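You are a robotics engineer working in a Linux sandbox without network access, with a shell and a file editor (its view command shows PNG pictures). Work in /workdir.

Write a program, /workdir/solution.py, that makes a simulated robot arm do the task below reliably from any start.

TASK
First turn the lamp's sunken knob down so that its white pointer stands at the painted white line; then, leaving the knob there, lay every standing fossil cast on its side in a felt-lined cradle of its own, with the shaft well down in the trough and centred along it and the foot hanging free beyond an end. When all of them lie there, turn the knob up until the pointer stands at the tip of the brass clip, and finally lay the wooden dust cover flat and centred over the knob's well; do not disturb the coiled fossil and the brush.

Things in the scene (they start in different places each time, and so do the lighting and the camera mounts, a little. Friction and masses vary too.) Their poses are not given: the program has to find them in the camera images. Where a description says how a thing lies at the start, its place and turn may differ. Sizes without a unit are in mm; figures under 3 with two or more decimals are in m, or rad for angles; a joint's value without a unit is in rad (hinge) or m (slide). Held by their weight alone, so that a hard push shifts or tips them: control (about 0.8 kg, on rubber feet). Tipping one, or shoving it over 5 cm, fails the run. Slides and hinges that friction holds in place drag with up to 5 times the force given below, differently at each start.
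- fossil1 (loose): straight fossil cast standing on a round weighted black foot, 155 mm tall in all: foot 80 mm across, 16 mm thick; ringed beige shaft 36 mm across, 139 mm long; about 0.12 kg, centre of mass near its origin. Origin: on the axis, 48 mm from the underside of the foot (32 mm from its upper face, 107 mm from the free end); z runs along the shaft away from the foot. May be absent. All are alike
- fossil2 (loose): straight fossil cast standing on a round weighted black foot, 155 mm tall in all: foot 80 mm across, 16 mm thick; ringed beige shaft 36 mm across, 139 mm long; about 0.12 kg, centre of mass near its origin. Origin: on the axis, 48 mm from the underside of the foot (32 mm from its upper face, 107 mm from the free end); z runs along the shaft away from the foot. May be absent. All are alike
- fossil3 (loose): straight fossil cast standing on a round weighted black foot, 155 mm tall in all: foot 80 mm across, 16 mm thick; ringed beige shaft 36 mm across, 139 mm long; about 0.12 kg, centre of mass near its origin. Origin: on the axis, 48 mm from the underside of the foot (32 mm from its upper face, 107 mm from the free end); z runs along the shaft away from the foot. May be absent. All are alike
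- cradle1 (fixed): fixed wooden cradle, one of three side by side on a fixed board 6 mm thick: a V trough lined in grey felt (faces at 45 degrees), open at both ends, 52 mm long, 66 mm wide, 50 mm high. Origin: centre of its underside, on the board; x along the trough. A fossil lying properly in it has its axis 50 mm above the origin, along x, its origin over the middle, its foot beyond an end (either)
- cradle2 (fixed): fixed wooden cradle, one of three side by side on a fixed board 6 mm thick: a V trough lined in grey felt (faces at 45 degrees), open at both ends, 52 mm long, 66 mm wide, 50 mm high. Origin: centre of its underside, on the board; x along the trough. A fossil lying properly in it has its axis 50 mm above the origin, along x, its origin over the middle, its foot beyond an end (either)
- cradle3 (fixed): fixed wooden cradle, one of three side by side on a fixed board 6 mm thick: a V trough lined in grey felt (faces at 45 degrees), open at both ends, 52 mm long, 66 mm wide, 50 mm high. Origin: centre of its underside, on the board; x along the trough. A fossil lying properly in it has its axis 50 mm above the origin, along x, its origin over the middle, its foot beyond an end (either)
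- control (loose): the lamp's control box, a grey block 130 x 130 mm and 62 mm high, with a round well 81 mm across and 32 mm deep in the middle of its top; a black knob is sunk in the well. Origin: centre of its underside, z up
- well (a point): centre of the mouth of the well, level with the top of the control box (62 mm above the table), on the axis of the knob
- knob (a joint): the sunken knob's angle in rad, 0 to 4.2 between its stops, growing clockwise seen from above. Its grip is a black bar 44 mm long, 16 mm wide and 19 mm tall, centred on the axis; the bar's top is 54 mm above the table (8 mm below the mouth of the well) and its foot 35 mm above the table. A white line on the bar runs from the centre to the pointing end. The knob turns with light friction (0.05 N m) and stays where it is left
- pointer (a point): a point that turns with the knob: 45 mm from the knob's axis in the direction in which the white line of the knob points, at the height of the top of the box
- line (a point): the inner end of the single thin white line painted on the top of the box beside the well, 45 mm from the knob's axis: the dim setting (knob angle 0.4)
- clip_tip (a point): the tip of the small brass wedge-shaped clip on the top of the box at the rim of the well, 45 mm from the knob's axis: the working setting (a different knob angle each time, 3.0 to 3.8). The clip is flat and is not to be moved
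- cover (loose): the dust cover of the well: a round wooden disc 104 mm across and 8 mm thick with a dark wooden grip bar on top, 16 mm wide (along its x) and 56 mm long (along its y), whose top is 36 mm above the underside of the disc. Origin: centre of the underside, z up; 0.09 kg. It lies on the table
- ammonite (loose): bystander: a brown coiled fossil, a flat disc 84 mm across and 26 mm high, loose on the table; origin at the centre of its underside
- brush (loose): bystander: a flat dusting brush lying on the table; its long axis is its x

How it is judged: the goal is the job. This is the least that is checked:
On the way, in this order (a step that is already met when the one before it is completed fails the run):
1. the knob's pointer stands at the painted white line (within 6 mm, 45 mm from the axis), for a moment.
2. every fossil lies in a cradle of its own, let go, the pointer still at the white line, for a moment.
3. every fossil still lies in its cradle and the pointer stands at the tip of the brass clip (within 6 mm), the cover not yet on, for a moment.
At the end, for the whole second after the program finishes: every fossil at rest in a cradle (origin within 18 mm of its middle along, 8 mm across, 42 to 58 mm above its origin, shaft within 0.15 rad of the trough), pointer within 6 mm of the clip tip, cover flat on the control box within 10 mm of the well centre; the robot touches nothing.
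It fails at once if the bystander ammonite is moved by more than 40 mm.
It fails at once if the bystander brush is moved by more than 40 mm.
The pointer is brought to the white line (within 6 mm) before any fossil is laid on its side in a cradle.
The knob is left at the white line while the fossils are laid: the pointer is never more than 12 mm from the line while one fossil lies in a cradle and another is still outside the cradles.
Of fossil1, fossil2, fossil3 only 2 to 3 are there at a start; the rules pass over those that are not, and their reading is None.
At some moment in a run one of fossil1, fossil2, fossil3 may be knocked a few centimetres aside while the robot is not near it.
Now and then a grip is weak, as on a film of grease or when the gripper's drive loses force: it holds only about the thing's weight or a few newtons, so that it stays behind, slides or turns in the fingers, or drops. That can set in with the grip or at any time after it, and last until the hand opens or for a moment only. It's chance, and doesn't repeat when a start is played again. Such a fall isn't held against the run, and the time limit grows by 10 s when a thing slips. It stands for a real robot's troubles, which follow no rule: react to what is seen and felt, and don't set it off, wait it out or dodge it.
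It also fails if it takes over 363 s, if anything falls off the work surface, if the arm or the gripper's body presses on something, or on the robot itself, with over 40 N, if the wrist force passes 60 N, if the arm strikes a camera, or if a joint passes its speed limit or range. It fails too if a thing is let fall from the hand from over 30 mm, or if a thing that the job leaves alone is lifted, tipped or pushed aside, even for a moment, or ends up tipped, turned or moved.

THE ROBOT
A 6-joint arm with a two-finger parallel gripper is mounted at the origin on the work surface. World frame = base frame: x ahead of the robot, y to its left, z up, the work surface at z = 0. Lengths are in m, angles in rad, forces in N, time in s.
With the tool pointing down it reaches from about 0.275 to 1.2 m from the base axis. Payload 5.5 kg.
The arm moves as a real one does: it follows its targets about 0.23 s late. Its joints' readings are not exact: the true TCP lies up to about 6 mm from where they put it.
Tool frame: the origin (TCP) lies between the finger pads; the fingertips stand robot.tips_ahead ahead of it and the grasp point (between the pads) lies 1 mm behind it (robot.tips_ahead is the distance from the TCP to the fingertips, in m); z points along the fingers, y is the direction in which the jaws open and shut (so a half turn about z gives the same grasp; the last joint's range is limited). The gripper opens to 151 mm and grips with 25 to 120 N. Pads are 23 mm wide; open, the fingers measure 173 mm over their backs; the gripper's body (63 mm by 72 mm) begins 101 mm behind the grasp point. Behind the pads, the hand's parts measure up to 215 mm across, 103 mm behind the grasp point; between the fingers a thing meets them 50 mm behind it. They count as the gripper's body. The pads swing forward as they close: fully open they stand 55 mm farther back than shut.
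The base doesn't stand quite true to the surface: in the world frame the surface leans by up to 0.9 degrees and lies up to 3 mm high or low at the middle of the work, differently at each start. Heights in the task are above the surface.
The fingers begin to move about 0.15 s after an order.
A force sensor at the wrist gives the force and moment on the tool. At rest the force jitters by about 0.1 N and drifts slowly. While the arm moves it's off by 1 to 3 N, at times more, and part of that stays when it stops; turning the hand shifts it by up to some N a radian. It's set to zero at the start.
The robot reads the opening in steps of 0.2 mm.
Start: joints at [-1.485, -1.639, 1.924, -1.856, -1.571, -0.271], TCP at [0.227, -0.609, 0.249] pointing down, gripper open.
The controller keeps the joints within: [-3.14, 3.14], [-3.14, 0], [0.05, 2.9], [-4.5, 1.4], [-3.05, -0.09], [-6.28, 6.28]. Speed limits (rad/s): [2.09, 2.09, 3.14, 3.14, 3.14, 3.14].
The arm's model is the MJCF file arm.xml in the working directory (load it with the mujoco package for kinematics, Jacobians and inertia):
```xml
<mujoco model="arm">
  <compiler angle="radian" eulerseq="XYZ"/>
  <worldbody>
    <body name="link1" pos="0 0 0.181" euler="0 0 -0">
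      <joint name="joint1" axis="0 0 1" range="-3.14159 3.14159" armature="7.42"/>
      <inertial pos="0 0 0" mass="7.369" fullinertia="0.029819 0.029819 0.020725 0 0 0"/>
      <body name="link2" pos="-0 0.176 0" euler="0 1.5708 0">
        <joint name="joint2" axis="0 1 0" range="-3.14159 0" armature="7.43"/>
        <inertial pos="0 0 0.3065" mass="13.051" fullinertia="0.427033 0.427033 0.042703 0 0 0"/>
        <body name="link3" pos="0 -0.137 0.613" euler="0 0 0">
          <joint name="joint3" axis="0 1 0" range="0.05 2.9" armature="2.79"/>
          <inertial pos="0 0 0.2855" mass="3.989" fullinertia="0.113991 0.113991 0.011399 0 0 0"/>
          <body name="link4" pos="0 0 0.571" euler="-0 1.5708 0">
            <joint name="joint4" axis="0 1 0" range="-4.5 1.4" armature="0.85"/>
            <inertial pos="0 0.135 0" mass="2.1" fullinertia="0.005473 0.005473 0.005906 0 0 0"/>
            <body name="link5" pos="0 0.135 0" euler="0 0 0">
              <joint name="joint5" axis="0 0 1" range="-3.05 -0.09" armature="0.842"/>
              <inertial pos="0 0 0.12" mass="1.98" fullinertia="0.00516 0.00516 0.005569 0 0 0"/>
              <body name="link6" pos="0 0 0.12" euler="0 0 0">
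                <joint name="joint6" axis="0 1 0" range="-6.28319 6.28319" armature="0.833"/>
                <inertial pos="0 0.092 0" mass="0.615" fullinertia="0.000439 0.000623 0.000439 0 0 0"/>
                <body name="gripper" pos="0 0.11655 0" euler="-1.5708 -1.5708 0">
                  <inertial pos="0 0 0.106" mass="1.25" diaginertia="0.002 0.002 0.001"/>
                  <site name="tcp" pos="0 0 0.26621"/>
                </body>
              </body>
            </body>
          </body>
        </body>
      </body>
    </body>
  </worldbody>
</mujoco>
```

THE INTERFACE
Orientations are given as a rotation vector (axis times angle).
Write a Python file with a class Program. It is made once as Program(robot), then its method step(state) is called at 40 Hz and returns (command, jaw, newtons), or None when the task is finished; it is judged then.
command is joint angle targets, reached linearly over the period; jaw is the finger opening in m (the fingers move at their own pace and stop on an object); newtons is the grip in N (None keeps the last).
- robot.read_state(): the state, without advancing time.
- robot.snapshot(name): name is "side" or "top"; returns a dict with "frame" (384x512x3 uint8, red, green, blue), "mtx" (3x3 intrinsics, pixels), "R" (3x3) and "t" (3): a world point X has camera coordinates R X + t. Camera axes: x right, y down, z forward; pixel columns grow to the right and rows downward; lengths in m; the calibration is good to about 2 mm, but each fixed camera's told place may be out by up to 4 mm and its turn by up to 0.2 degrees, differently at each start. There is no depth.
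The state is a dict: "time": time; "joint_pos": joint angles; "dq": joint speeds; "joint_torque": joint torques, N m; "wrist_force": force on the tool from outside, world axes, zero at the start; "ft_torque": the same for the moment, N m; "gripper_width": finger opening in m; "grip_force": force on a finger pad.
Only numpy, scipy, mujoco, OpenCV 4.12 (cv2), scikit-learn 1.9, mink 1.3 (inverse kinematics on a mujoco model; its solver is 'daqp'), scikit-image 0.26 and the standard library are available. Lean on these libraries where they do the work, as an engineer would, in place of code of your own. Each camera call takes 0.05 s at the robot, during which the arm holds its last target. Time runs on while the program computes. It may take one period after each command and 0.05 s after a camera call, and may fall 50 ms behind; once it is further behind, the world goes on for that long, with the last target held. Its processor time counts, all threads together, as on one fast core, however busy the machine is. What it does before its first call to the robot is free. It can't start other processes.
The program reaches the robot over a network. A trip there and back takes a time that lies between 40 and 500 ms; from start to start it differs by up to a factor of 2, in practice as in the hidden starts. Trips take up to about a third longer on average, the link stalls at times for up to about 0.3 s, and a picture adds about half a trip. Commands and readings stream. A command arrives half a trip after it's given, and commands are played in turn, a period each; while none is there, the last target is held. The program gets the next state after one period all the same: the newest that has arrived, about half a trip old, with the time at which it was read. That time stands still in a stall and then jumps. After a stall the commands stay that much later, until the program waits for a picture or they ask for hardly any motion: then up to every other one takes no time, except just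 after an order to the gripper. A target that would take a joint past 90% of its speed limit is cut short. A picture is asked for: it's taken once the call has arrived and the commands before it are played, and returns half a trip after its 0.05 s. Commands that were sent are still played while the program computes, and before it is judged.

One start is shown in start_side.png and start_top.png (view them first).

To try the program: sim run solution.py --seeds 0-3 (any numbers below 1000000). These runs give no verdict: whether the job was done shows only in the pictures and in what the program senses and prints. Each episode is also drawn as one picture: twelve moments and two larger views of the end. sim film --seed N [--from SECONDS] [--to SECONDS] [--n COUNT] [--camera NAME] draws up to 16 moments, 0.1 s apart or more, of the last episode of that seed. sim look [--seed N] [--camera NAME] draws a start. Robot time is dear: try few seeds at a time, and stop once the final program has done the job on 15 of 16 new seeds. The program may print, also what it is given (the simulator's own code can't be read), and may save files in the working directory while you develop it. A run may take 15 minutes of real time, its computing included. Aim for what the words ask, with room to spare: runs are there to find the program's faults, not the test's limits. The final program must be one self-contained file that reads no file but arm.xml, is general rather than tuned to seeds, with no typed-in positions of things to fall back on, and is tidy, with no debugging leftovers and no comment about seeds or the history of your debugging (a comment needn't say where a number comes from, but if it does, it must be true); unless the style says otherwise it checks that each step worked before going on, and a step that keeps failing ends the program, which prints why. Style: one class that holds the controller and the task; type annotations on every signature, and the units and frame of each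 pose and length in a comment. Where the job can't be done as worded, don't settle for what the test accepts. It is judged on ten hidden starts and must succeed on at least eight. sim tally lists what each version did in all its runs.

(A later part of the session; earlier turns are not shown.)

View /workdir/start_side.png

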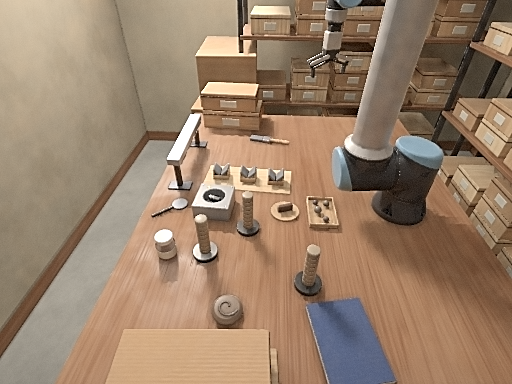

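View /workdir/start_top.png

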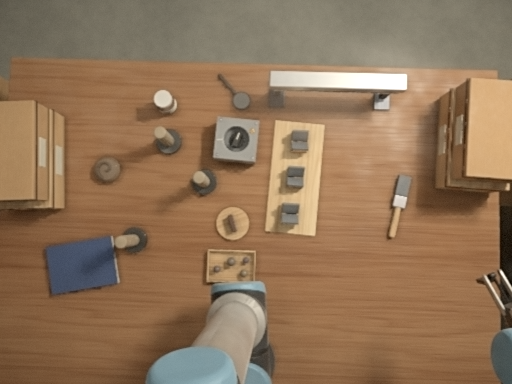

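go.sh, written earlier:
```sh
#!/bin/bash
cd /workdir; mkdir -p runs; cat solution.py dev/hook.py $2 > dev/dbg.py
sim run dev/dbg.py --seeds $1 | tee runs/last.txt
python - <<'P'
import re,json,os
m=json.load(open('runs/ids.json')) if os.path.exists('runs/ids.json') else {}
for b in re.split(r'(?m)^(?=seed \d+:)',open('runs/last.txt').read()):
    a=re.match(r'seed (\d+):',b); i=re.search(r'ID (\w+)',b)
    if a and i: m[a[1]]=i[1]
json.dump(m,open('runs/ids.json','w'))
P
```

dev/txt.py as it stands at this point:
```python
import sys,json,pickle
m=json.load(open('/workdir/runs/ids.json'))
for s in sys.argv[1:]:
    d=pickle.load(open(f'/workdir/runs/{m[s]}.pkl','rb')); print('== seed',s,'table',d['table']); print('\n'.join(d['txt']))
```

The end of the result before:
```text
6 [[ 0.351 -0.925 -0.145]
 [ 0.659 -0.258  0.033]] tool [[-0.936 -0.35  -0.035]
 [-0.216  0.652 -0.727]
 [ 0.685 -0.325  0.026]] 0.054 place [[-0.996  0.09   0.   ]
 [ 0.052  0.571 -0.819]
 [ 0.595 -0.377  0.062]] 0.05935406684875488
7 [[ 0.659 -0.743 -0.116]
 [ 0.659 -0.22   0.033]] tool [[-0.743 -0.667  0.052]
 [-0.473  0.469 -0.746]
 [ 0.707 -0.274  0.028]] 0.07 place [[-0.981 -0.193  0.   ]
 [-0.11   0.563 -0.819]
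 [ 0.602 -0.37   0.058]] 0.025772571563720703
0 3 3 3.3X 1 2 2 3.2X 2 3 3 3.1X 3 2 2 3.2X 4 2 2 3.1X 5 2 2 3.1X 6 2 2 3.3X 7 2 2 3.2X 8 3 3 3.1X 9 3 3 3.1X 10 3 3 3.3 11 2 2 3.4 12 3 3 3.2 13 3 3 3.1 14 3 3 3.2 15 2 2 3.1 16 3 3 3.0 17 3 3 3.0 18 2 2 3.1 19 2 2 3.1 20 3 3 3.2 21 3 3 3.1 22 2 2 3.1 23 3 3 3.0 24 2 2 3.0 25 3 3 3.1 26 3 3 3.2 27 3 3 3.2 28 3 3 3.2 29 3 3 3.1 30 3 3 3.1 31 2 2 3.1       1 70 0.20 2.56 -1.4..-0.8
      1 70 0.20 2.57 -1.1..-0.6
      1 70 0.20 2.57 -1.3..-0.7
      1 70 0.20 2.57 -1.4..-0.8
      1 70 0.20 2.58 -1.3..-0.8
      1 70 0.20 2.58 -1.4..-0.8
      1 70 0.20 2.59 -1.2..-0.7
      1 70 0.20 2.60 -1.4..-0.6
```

```bash
cd /workdir; cat > dev/exp3.py <<'E'
_B2=Program
class Program(_B2):
    t0=None; loose=False
    def _run(s):
        yield from s._retry(s._calibrate,'cal'); yield from s._map_scene()
        try: yield from s._retry(s._one,'one')
        except RuntimeError as e: print(e)
    def _one(s):
        s._find_fossils(); L=s._loose_fossils()
        if len(L)<len(s.stands): return
        L.sort(key=lambda i:s.fossils[i][1,3]); yield from s._lay_fossil(L[:1]); yield from s._go_home(); s._find_fossils()
        if len(s._loose_fossils())==len(s.stands): raise RuntimeError('not in')
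    def step(s,st):
        c=super().step(st)
        if c is None: return c
        if s.gripped and s.t0 is None:
            import os; n=int(open('/workdir/runs/n.txt').read()); 
            s.delay,s.dur,s.w=CASES[s.id]; s.t0=st['time']+s.delay; s.loose=True; print('loosen',CASES[s.id])
        if s.loose and s.opening>0 and st['time']>s.t0: s.loose=False
        if s.loose and 0<st['time']-s.t0<s.dur: return c[0],s.w,25
        return c
E
echo 0 > runs/n.txt
python - <<'E'
import json
m=json.load(open('/workdir/runs/ids.json'))
C={m['6']:(3.2,.6,.05),m['7']:(2.5,99,.0358),m['8']:(1.0,99,.0358),m['9']:(4.0,.5,.0359),m['10']:(3.2,99,.0356),m['11']:(8.0,99,.0358)}
open('/workdir/dev/exp3.py','a').write('CASES=%r\n'%C)
E
dev/go.sh 6-11 dev/exp3.py | grep -v drawn; python dev/txt.py 6 7 8 9 10 11 | grep -vE "look|_track|_calib|fit _cradled|fit _hunt.*sc 0.2"
```

```text
seed 6: ran (72.28 s, 14.05 s of it while the program computed)
  peaks (forces smoothed over 0.04 s; joint_speed as a share of its limit): {'wrist_N': 9.31, 'joint_speed': 0.48}
  printed:
    ID 6eb2f5
    32 s, one: the fingers closed to 36 mm with 4 N
    loosen (3.2, 0.6, 0.05)
    57 s, one: the thing slipped out of the fingers
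    62 s, one: a fossil is not to be seen
    62 s, one: a fossil is not to be seen
    one failed 4 times
seed 7: ran (101.72 s, 8.02 s of it while the program computed)
  peaks (forces smoothed over 0.04 s; joint_speed as a share of its limit): {'wrist_N': 8.53, 'joint_speed': 0.45}
  printed:
    ID ca5e79
    loosen (2.5, 99, 0.0358)
    59 s, one: the grip failed, so the fossil was stood on the table
seed 8: ran (90.47 s, 9.1 s of it while the program computed)
  peaks (forces smoothed over 0.04 s; joint_speed as a share of its limit): {'wrist_N': 13.02, 'joint_speed': 0.49}
  printed:
    ID 309536
    loosen (1.0, 99, 0.0358)
    47 s, one: the grip failed, so the fossil was stood on the table
seed 9: ran (93.62 s, 8.38 s of it while the program computed)
  peaks (forces smoothed over 0.04 s; joint_speed as a share of its limit): {'wrist_N': 13.29, 'joint_speed': 0.46}
  printed:
    ID cb133b
    loosen (4.0, 0.5, 0.0359)
    53 s, one: the grip failed, so the fossil was stood on the table
seed 10: ran (52.38 s, 6.6 s of it while the program computed)
  peaks (forces smoothed over 0.04 s; joint_speed as a share of its limit): {'wrist_N': 9.89, 'joint_speed': 0.48}
  printed:
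    ID ce9c4b
    loosen (3.2, 99, 0.0356)
seed 11: ran (56.55 s, 6.51 s of it while the program computed)
  peaks (forces smoothed over 0.04 s; joint_speed as a share of its limit): {'wrist_N': 9.65, 'joint_speed': 0.49}
  printed:
    ID e7a05f
    loosen (8.0, 99, 0.0358)
6 run
== seed 6 table [-0.01222623 -0.00440311  0.00642953]
15.6 fossil [0.671 0.189 0.046] [0. 0. 1.]
15.6 fossil [0.437 0.383 0.048] [0. 0. 1.]
39.4 fossil [0.688 0.252 0.046] [0. 0. 1.]
39.4 fossil [0.437 0.384 0.048] [0. 0. 1.]
51.0 closed 32.9 mm 80 N dF [-1.4 -0.7  8.5]
== seed 7 table [ 0.00235957  0.00705539 -0.00301427]
16.8 fossil [0.314 0.297 0.047] [0. 0. 1.]
16.8 fossil [0.592 0.254 0.05 ] [0. 0. 1.]
31.8 closed 32.7 mm 81 N dF [-0.4 -1.2  6.9]
37.2   fit _fossil_in_hand [ 0.586 -0.303  0.214] d [-2.1 -2.7 11.7] dz [0. 0. 0.] sc 0.20
37.2   fit _fossil_in_hand [ 0.593 -0.333  0.144] d [-2.1  2.   2.6] dz [ 0.015 -0.071 -0.032] sc 0.37
42.2   fit _fossil_in_hand [0.597 0.253 0.136] d [ 5.  -1.4  2.1] dz [0. 0. 0.] sc 0.39
42.2   fit _fossil_in_hand [0.596 0.252 0.132] d [ 4. -5. -3.] dz [-0.009  0.045  0.006] sc 0.47
44.4   fit _fossil_in_hand [0.592 0.254 0.099] d [ 0.  -0.3  0.3] dz [0. 0. 0.] sc 0.40
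44.4   fit _fossil_in_hand [0.593 0.247 0.088] d [  1.1 -10.4  -7.5] dz [-0.008  0.039  0.005] sc 0.45
46.2   fit _fossil_in_hand [0.592 0.256 0.097] d [-0.3  1.5 -1.8] dz [0. 0. 0.] sc 0.45
46.2   fit _fossil_in_hand [0.595 0.247 0.088] d [ 0.9 -0.3  3.1] dz [ 0.003 -0.015 -0.   ] sc 0.45
56.4 touch after 16.3 mm, peak 3.3 end 3.3
65.1 fossil [0.313 0.298 0.048] [0. 0. 1.]
65.1 fossil [0.542 0.235 0.049] [0. 0. 1.]
77.5 closed 32.7 mm 80 N dF [-0.4 -1.1  7.9]
83.0   fit _fossil_in_hand [ 0.587 -0.301  0.195] d [-1.5 -1.4 -7.2] dz [0. 0. 0.] sc 0.32
83.0   fit _fossil_in_hand [ 0.586 -0.297  0.195] d [-0.8 -3.8 -9. ] dz [-0.     0.001 -0.005] sc 0.38
85.6   fit _fossil_in_hand [ 0.588 -0.301  0.095] d [ 0.2 -1.1 -2.3] dz [0. 0. 0.] sc 0.32
85.6   fit _fossil_in_hand [ 0.588 -0.298  0.097] d [ 1.  -6.  -1.6] dz [ 0.002 -0.007  0.063] sc 0.36
92.3 touch after 10.5 mm, peak 2.4 end 2.4
98.9 fossil [ 0.589 -0.302  0.05 ] [ 0.241 -0.971  0.001] IN [ 0.1 -0.3 47.9] [-0.999 -0.041  0.001]
98.9 fossil [0.313 0.298 0.048] [0. 0. 1.]
== seed 8 table [-0.00902332 -0.00341733  0.00366263]
15.9 fossil [0.64  0.317 0.045] [0. 0. 1.]
15.9 fossil [0.447 0.138 0.047] [0. 0. 1.]
15.9 fossil [0.419 0.288 0.048] [0. 0. 1.]
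31.2 closed 32.7 mm 80 N dF [-1.6 -1.9 12.2]
32.8   fit _fossil_in_hand [0.446 0.137 0.133] d [-0.5 -0.6  0.9] dz [0. 0. 0.] sc 0.41
32.8   fit _fossil_in_hand [0.446 0.138 0.133] d [-0.7  0.1  1.7] dz [-0.    -0.016 -0.   ] sc 0.41
34.3   fit _fossil_in_hand [0.446 0.138 0.133] d [-0.8  0.1  0.4] dz [0. 0. 0.] sc 0.42
34.3   fit _fossil_in_hand [0.446 0.138 0.132] d [-0.5  0.4  9.9] dz [ 0.    -0.008 -0.   ] sc 0.42
36.2   fit _fossil_in_hand [0.447 0.138 0.094] d [ 0.4  0.4 -1.7] dz [0. 0. 0.] sc 0.43
36.2   fit _fossil_in_hand [0.447 0.139 0.095] d [ 0.5 -1.  -0.8] dz [ 0.    -0.006 -0.   ] sc 0.43
44.0 touch after 10.3 mm, peak 3.4 end 3.4
52.6 fossil [0.64  0.317 0.045] [0. 0. 1.]
52.6 fossil [0.448 0.138 0.046] [0. 0. 1.]
52.6 fossil [0.425 0.362 0.048] [0. 0. 1.]
63.7 closed 32.7 mm 80 N dF [-1.5 -2.3 12.2]
69.6   fit _fossil_in_hand [ 0.355 -0.272  0.201] d [-2.2 -1.2 -1.4] dz [0. 0. 0.] sc 0.42
69.6   fit _fossil_in_hand [ 0.354 -0.275  0.197] d [-2.9 -4.7 -4. ] dz [0.    0.001 0.04 ] sc 0.42
72.1   fit _fossil_in_hand [ 0.357 -0.273  0.094] d [-0.1 -2.2 -7.8] dz [0. 0. 0.] sc 0.28
72.1   fit _fossil_in_hand [ 0.356 -0.278  0.103] d [-0.   3.5  8.6] dz [-0.001 -0.03  -0.125] sc 0.35
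73.7   fit _fossil_in_hand [ 0.357 -0.27   0.108] d [0.1 0.9 6.1] dz [0. 0. 0.] sc 0.28
73.7   fit _fossil_in_hand [ 0.357 -0.267  0.101] d [-0.3 -4.6 -2. ] dz [-0.    -0.006  0.046] sc 0.33
79.9 touch after 8.0 mm, peak 2.2 end 2.2
87.7 fossil [ 0.355 -0.269  0.055] [-0.083 -0.996 -0.02 ] IN [ 3.6  1.8 48.6] [-0.999  0.043 -0.02 ]
87.7 fossil [0.64  0.318 0.045] [0. 0. 1.]
87.7 fossil [0.425 0.362 0.047] [0. 0. 1.]
== seed 9 table [-0.01091163 -0.00442949  0.006165  ]
14.8 fossil [0.639 0.3   0.046] [0. 0. 1.]
14.8 fossil [0.529 0.323 0.047] [0. 0. 1.]
14.8 fossil [0.42  0.285 0.049] [0. 0. 1.]
29.2 closed 32.5 mm 80 N dF [-1.6 -1.7 11.3]
34.6   fit _fossil_in_hand [ 0.515 -0.242  0.203] d [-4.4 13.5  0.4] dz [0. 0. 0.] sc 0.20
34.6   fit _fossil_in_hand [ 0.534 -0.353  0.112] d [-0.7 -3.7 -2.9] dz [ 0.003 -0.017  0.004] sc 0.44
40.3   fit _fossil_in_hand [0.421 0.284 0.14 ] d [ 0.9 -0.7  2.4] dz [0. 0. 0.] sc 0.34
40.3   fit _fossil_in_hand [0.422 0.283 0.14 ] d [ 1.6 -2.1  2.3] dz [-0.002  0.013 -0.   ] sc 0.35
42.2   fit _fossil_in_hand [0.42  0.284 0.099] d [-0.4 -0.3  0.7] dz [0. 0. 0.] sc 0.33
42.2   fit _fossil_in_hand [0.421 0.283 0.097] d [ 0.9 -2.3 -1.4] dz [-0.005  0.033 -0.001] sc 0.34
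50.0 touch after 10.8 mm, peak 3.1 end 3.1
58.4 fossil [0.639 0.299 0.046] [0. 0. 1.]
58.4 fossil [0.474 0.369 0.048] [0. 0. 1.]
58.4 fossil [0.424 0.287 0.049] [0. 0. 1.]
70.5 closed 32.7 mm 80 N dF [-2.3 -1.6 12.3]
76.0   fit _fossil_in_hand [ 0.518 -0.254  0.199] d [-0.7  1.4 -3.5] dz [0. 0. 0.] sc 0.30
76.0   fit _fossil_in_hand [ 0.518 -0.255  0.199] d [-0.4 -3.7  2.7] dz [-0.     0.     0.022] sc 0.30
78.3   fit _fossil_in_hand [ 0.518 -0.255  0.101] d [-1.6  0.5 -2. ] dz [0. 0. 0.] sc 0.33
78.3   fit _fossil_in_hand [ 0.518 -0.254  0.102] d [-1.5  1.2  0.6] dz [-0.     0.     0.001] sc 0.34
84.8 touch after 11.3 mm, peak 2.6 end 2.6
91.0 fossil [ 0.52  -0.256  0.054] [ 0.144 -0.989  0.013] IN [ 0.6 -0.6 46.3] [-1.     0.018  0.013]
91.0 fossil [0.638 0.299 0.046] [0. 0. 1.]
91.0 fossil [0.474 0.369 0.048] [0. 0. 1.]
== seed 10 table [-0.00844936  0.00179025  0.00509611]
15.3 fossil [0.648 0.234 0.047] [0. 0. 1.]
15.3 fossil [0.435 0.237 0.05 ] [0. 0. 1.]
15.3 fossil [0.491 0.423 0.051] [0. 0. 1.]
30.2 closed 32.9 mm 80 N dF [-2.2 -0.7  9. ]
35.4   fit _fossil_in_hand [ 0.555 -0.243  0.198] d [-2.  -0.7 -4.1] dz [0. 0. 0.] sc 0.31
35.4   fit _fossil_in_hand [ 0.557 -0.251  0.2  ] d [ 0.2  0.  -3.4] dz [0.    0.005 0.031] sc 0.37
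37.7   fit _fossil_in_hand [ 0.558 -0.242  0.101] d [ 0.9 -0.  -0.8] dz [0. 0. 0.] sc 0.32
37.7   fit _fossil_in_hand [ 0.558 -0.244  0.098] d [1.2 0.3 6.8] dz [0.    0.    0.021] sc 0.32
43.4 touch after 7.8 mm, peak 2.3 end 2.3
49.8 fossil [ 0.555 -0.244  0.053] [-0.13  -0.991 -0.044] IN [-0.2  1.8 46.4] [-0.998  0.035 -0.044]
49.8 fossil [0.434 0.237 0.05 ] [0. 0. 1.]
49.8 fossil [0.536 0.414 0.05 ] [0. 0. 1.]
== seed 11 table [-0.00443728 -0.00673032 -0.00094873]
15.1 fossil [0.501 0.45  0.042] [0. 0. 1.]
15.1 fossil [0.519 0.209 0.045] [0. 0. 1.]
29.2 closed 32.7 mm 81 N dF [-0.6 -1.   9.3]
34.8   fit _fossil_in_hand [ 0.562 -0.13   0.199] d [-0.   1.  -3.1] dz [0. 0. 0.] sc 0.37
34.8   fit _fossil_in_hand [ 0.562 -0.134  0.198] d [-0.4  1.9 -0.2] dz [ 0.001 -0.011 -0.124] sc 0.34
37.2   fit _fossil_in_hand [ 0.562 -0.132  0.096] d [-0.3 -0.9 -3.1] dz [0. 0. 0.] sc 0.30
37.2   fit _fossil_in_hand [ 0.563 -0.136  0.104] d [-0.4  4.   4.1] dz [-0.     0.005  0.029] sc 0.35
46.3 touch after 20.0 mm, peak 2.0 end 1.9
53.9 fossil [ 0.562 -0.13   0.053] [ 0.037 -0.999 -0.011] IN [ 3.3  0.5 49.7] [-1.     0.021 -0.011]
53.9 fossil [0.552 0.463 0.043] [0. 0. 1.]
```

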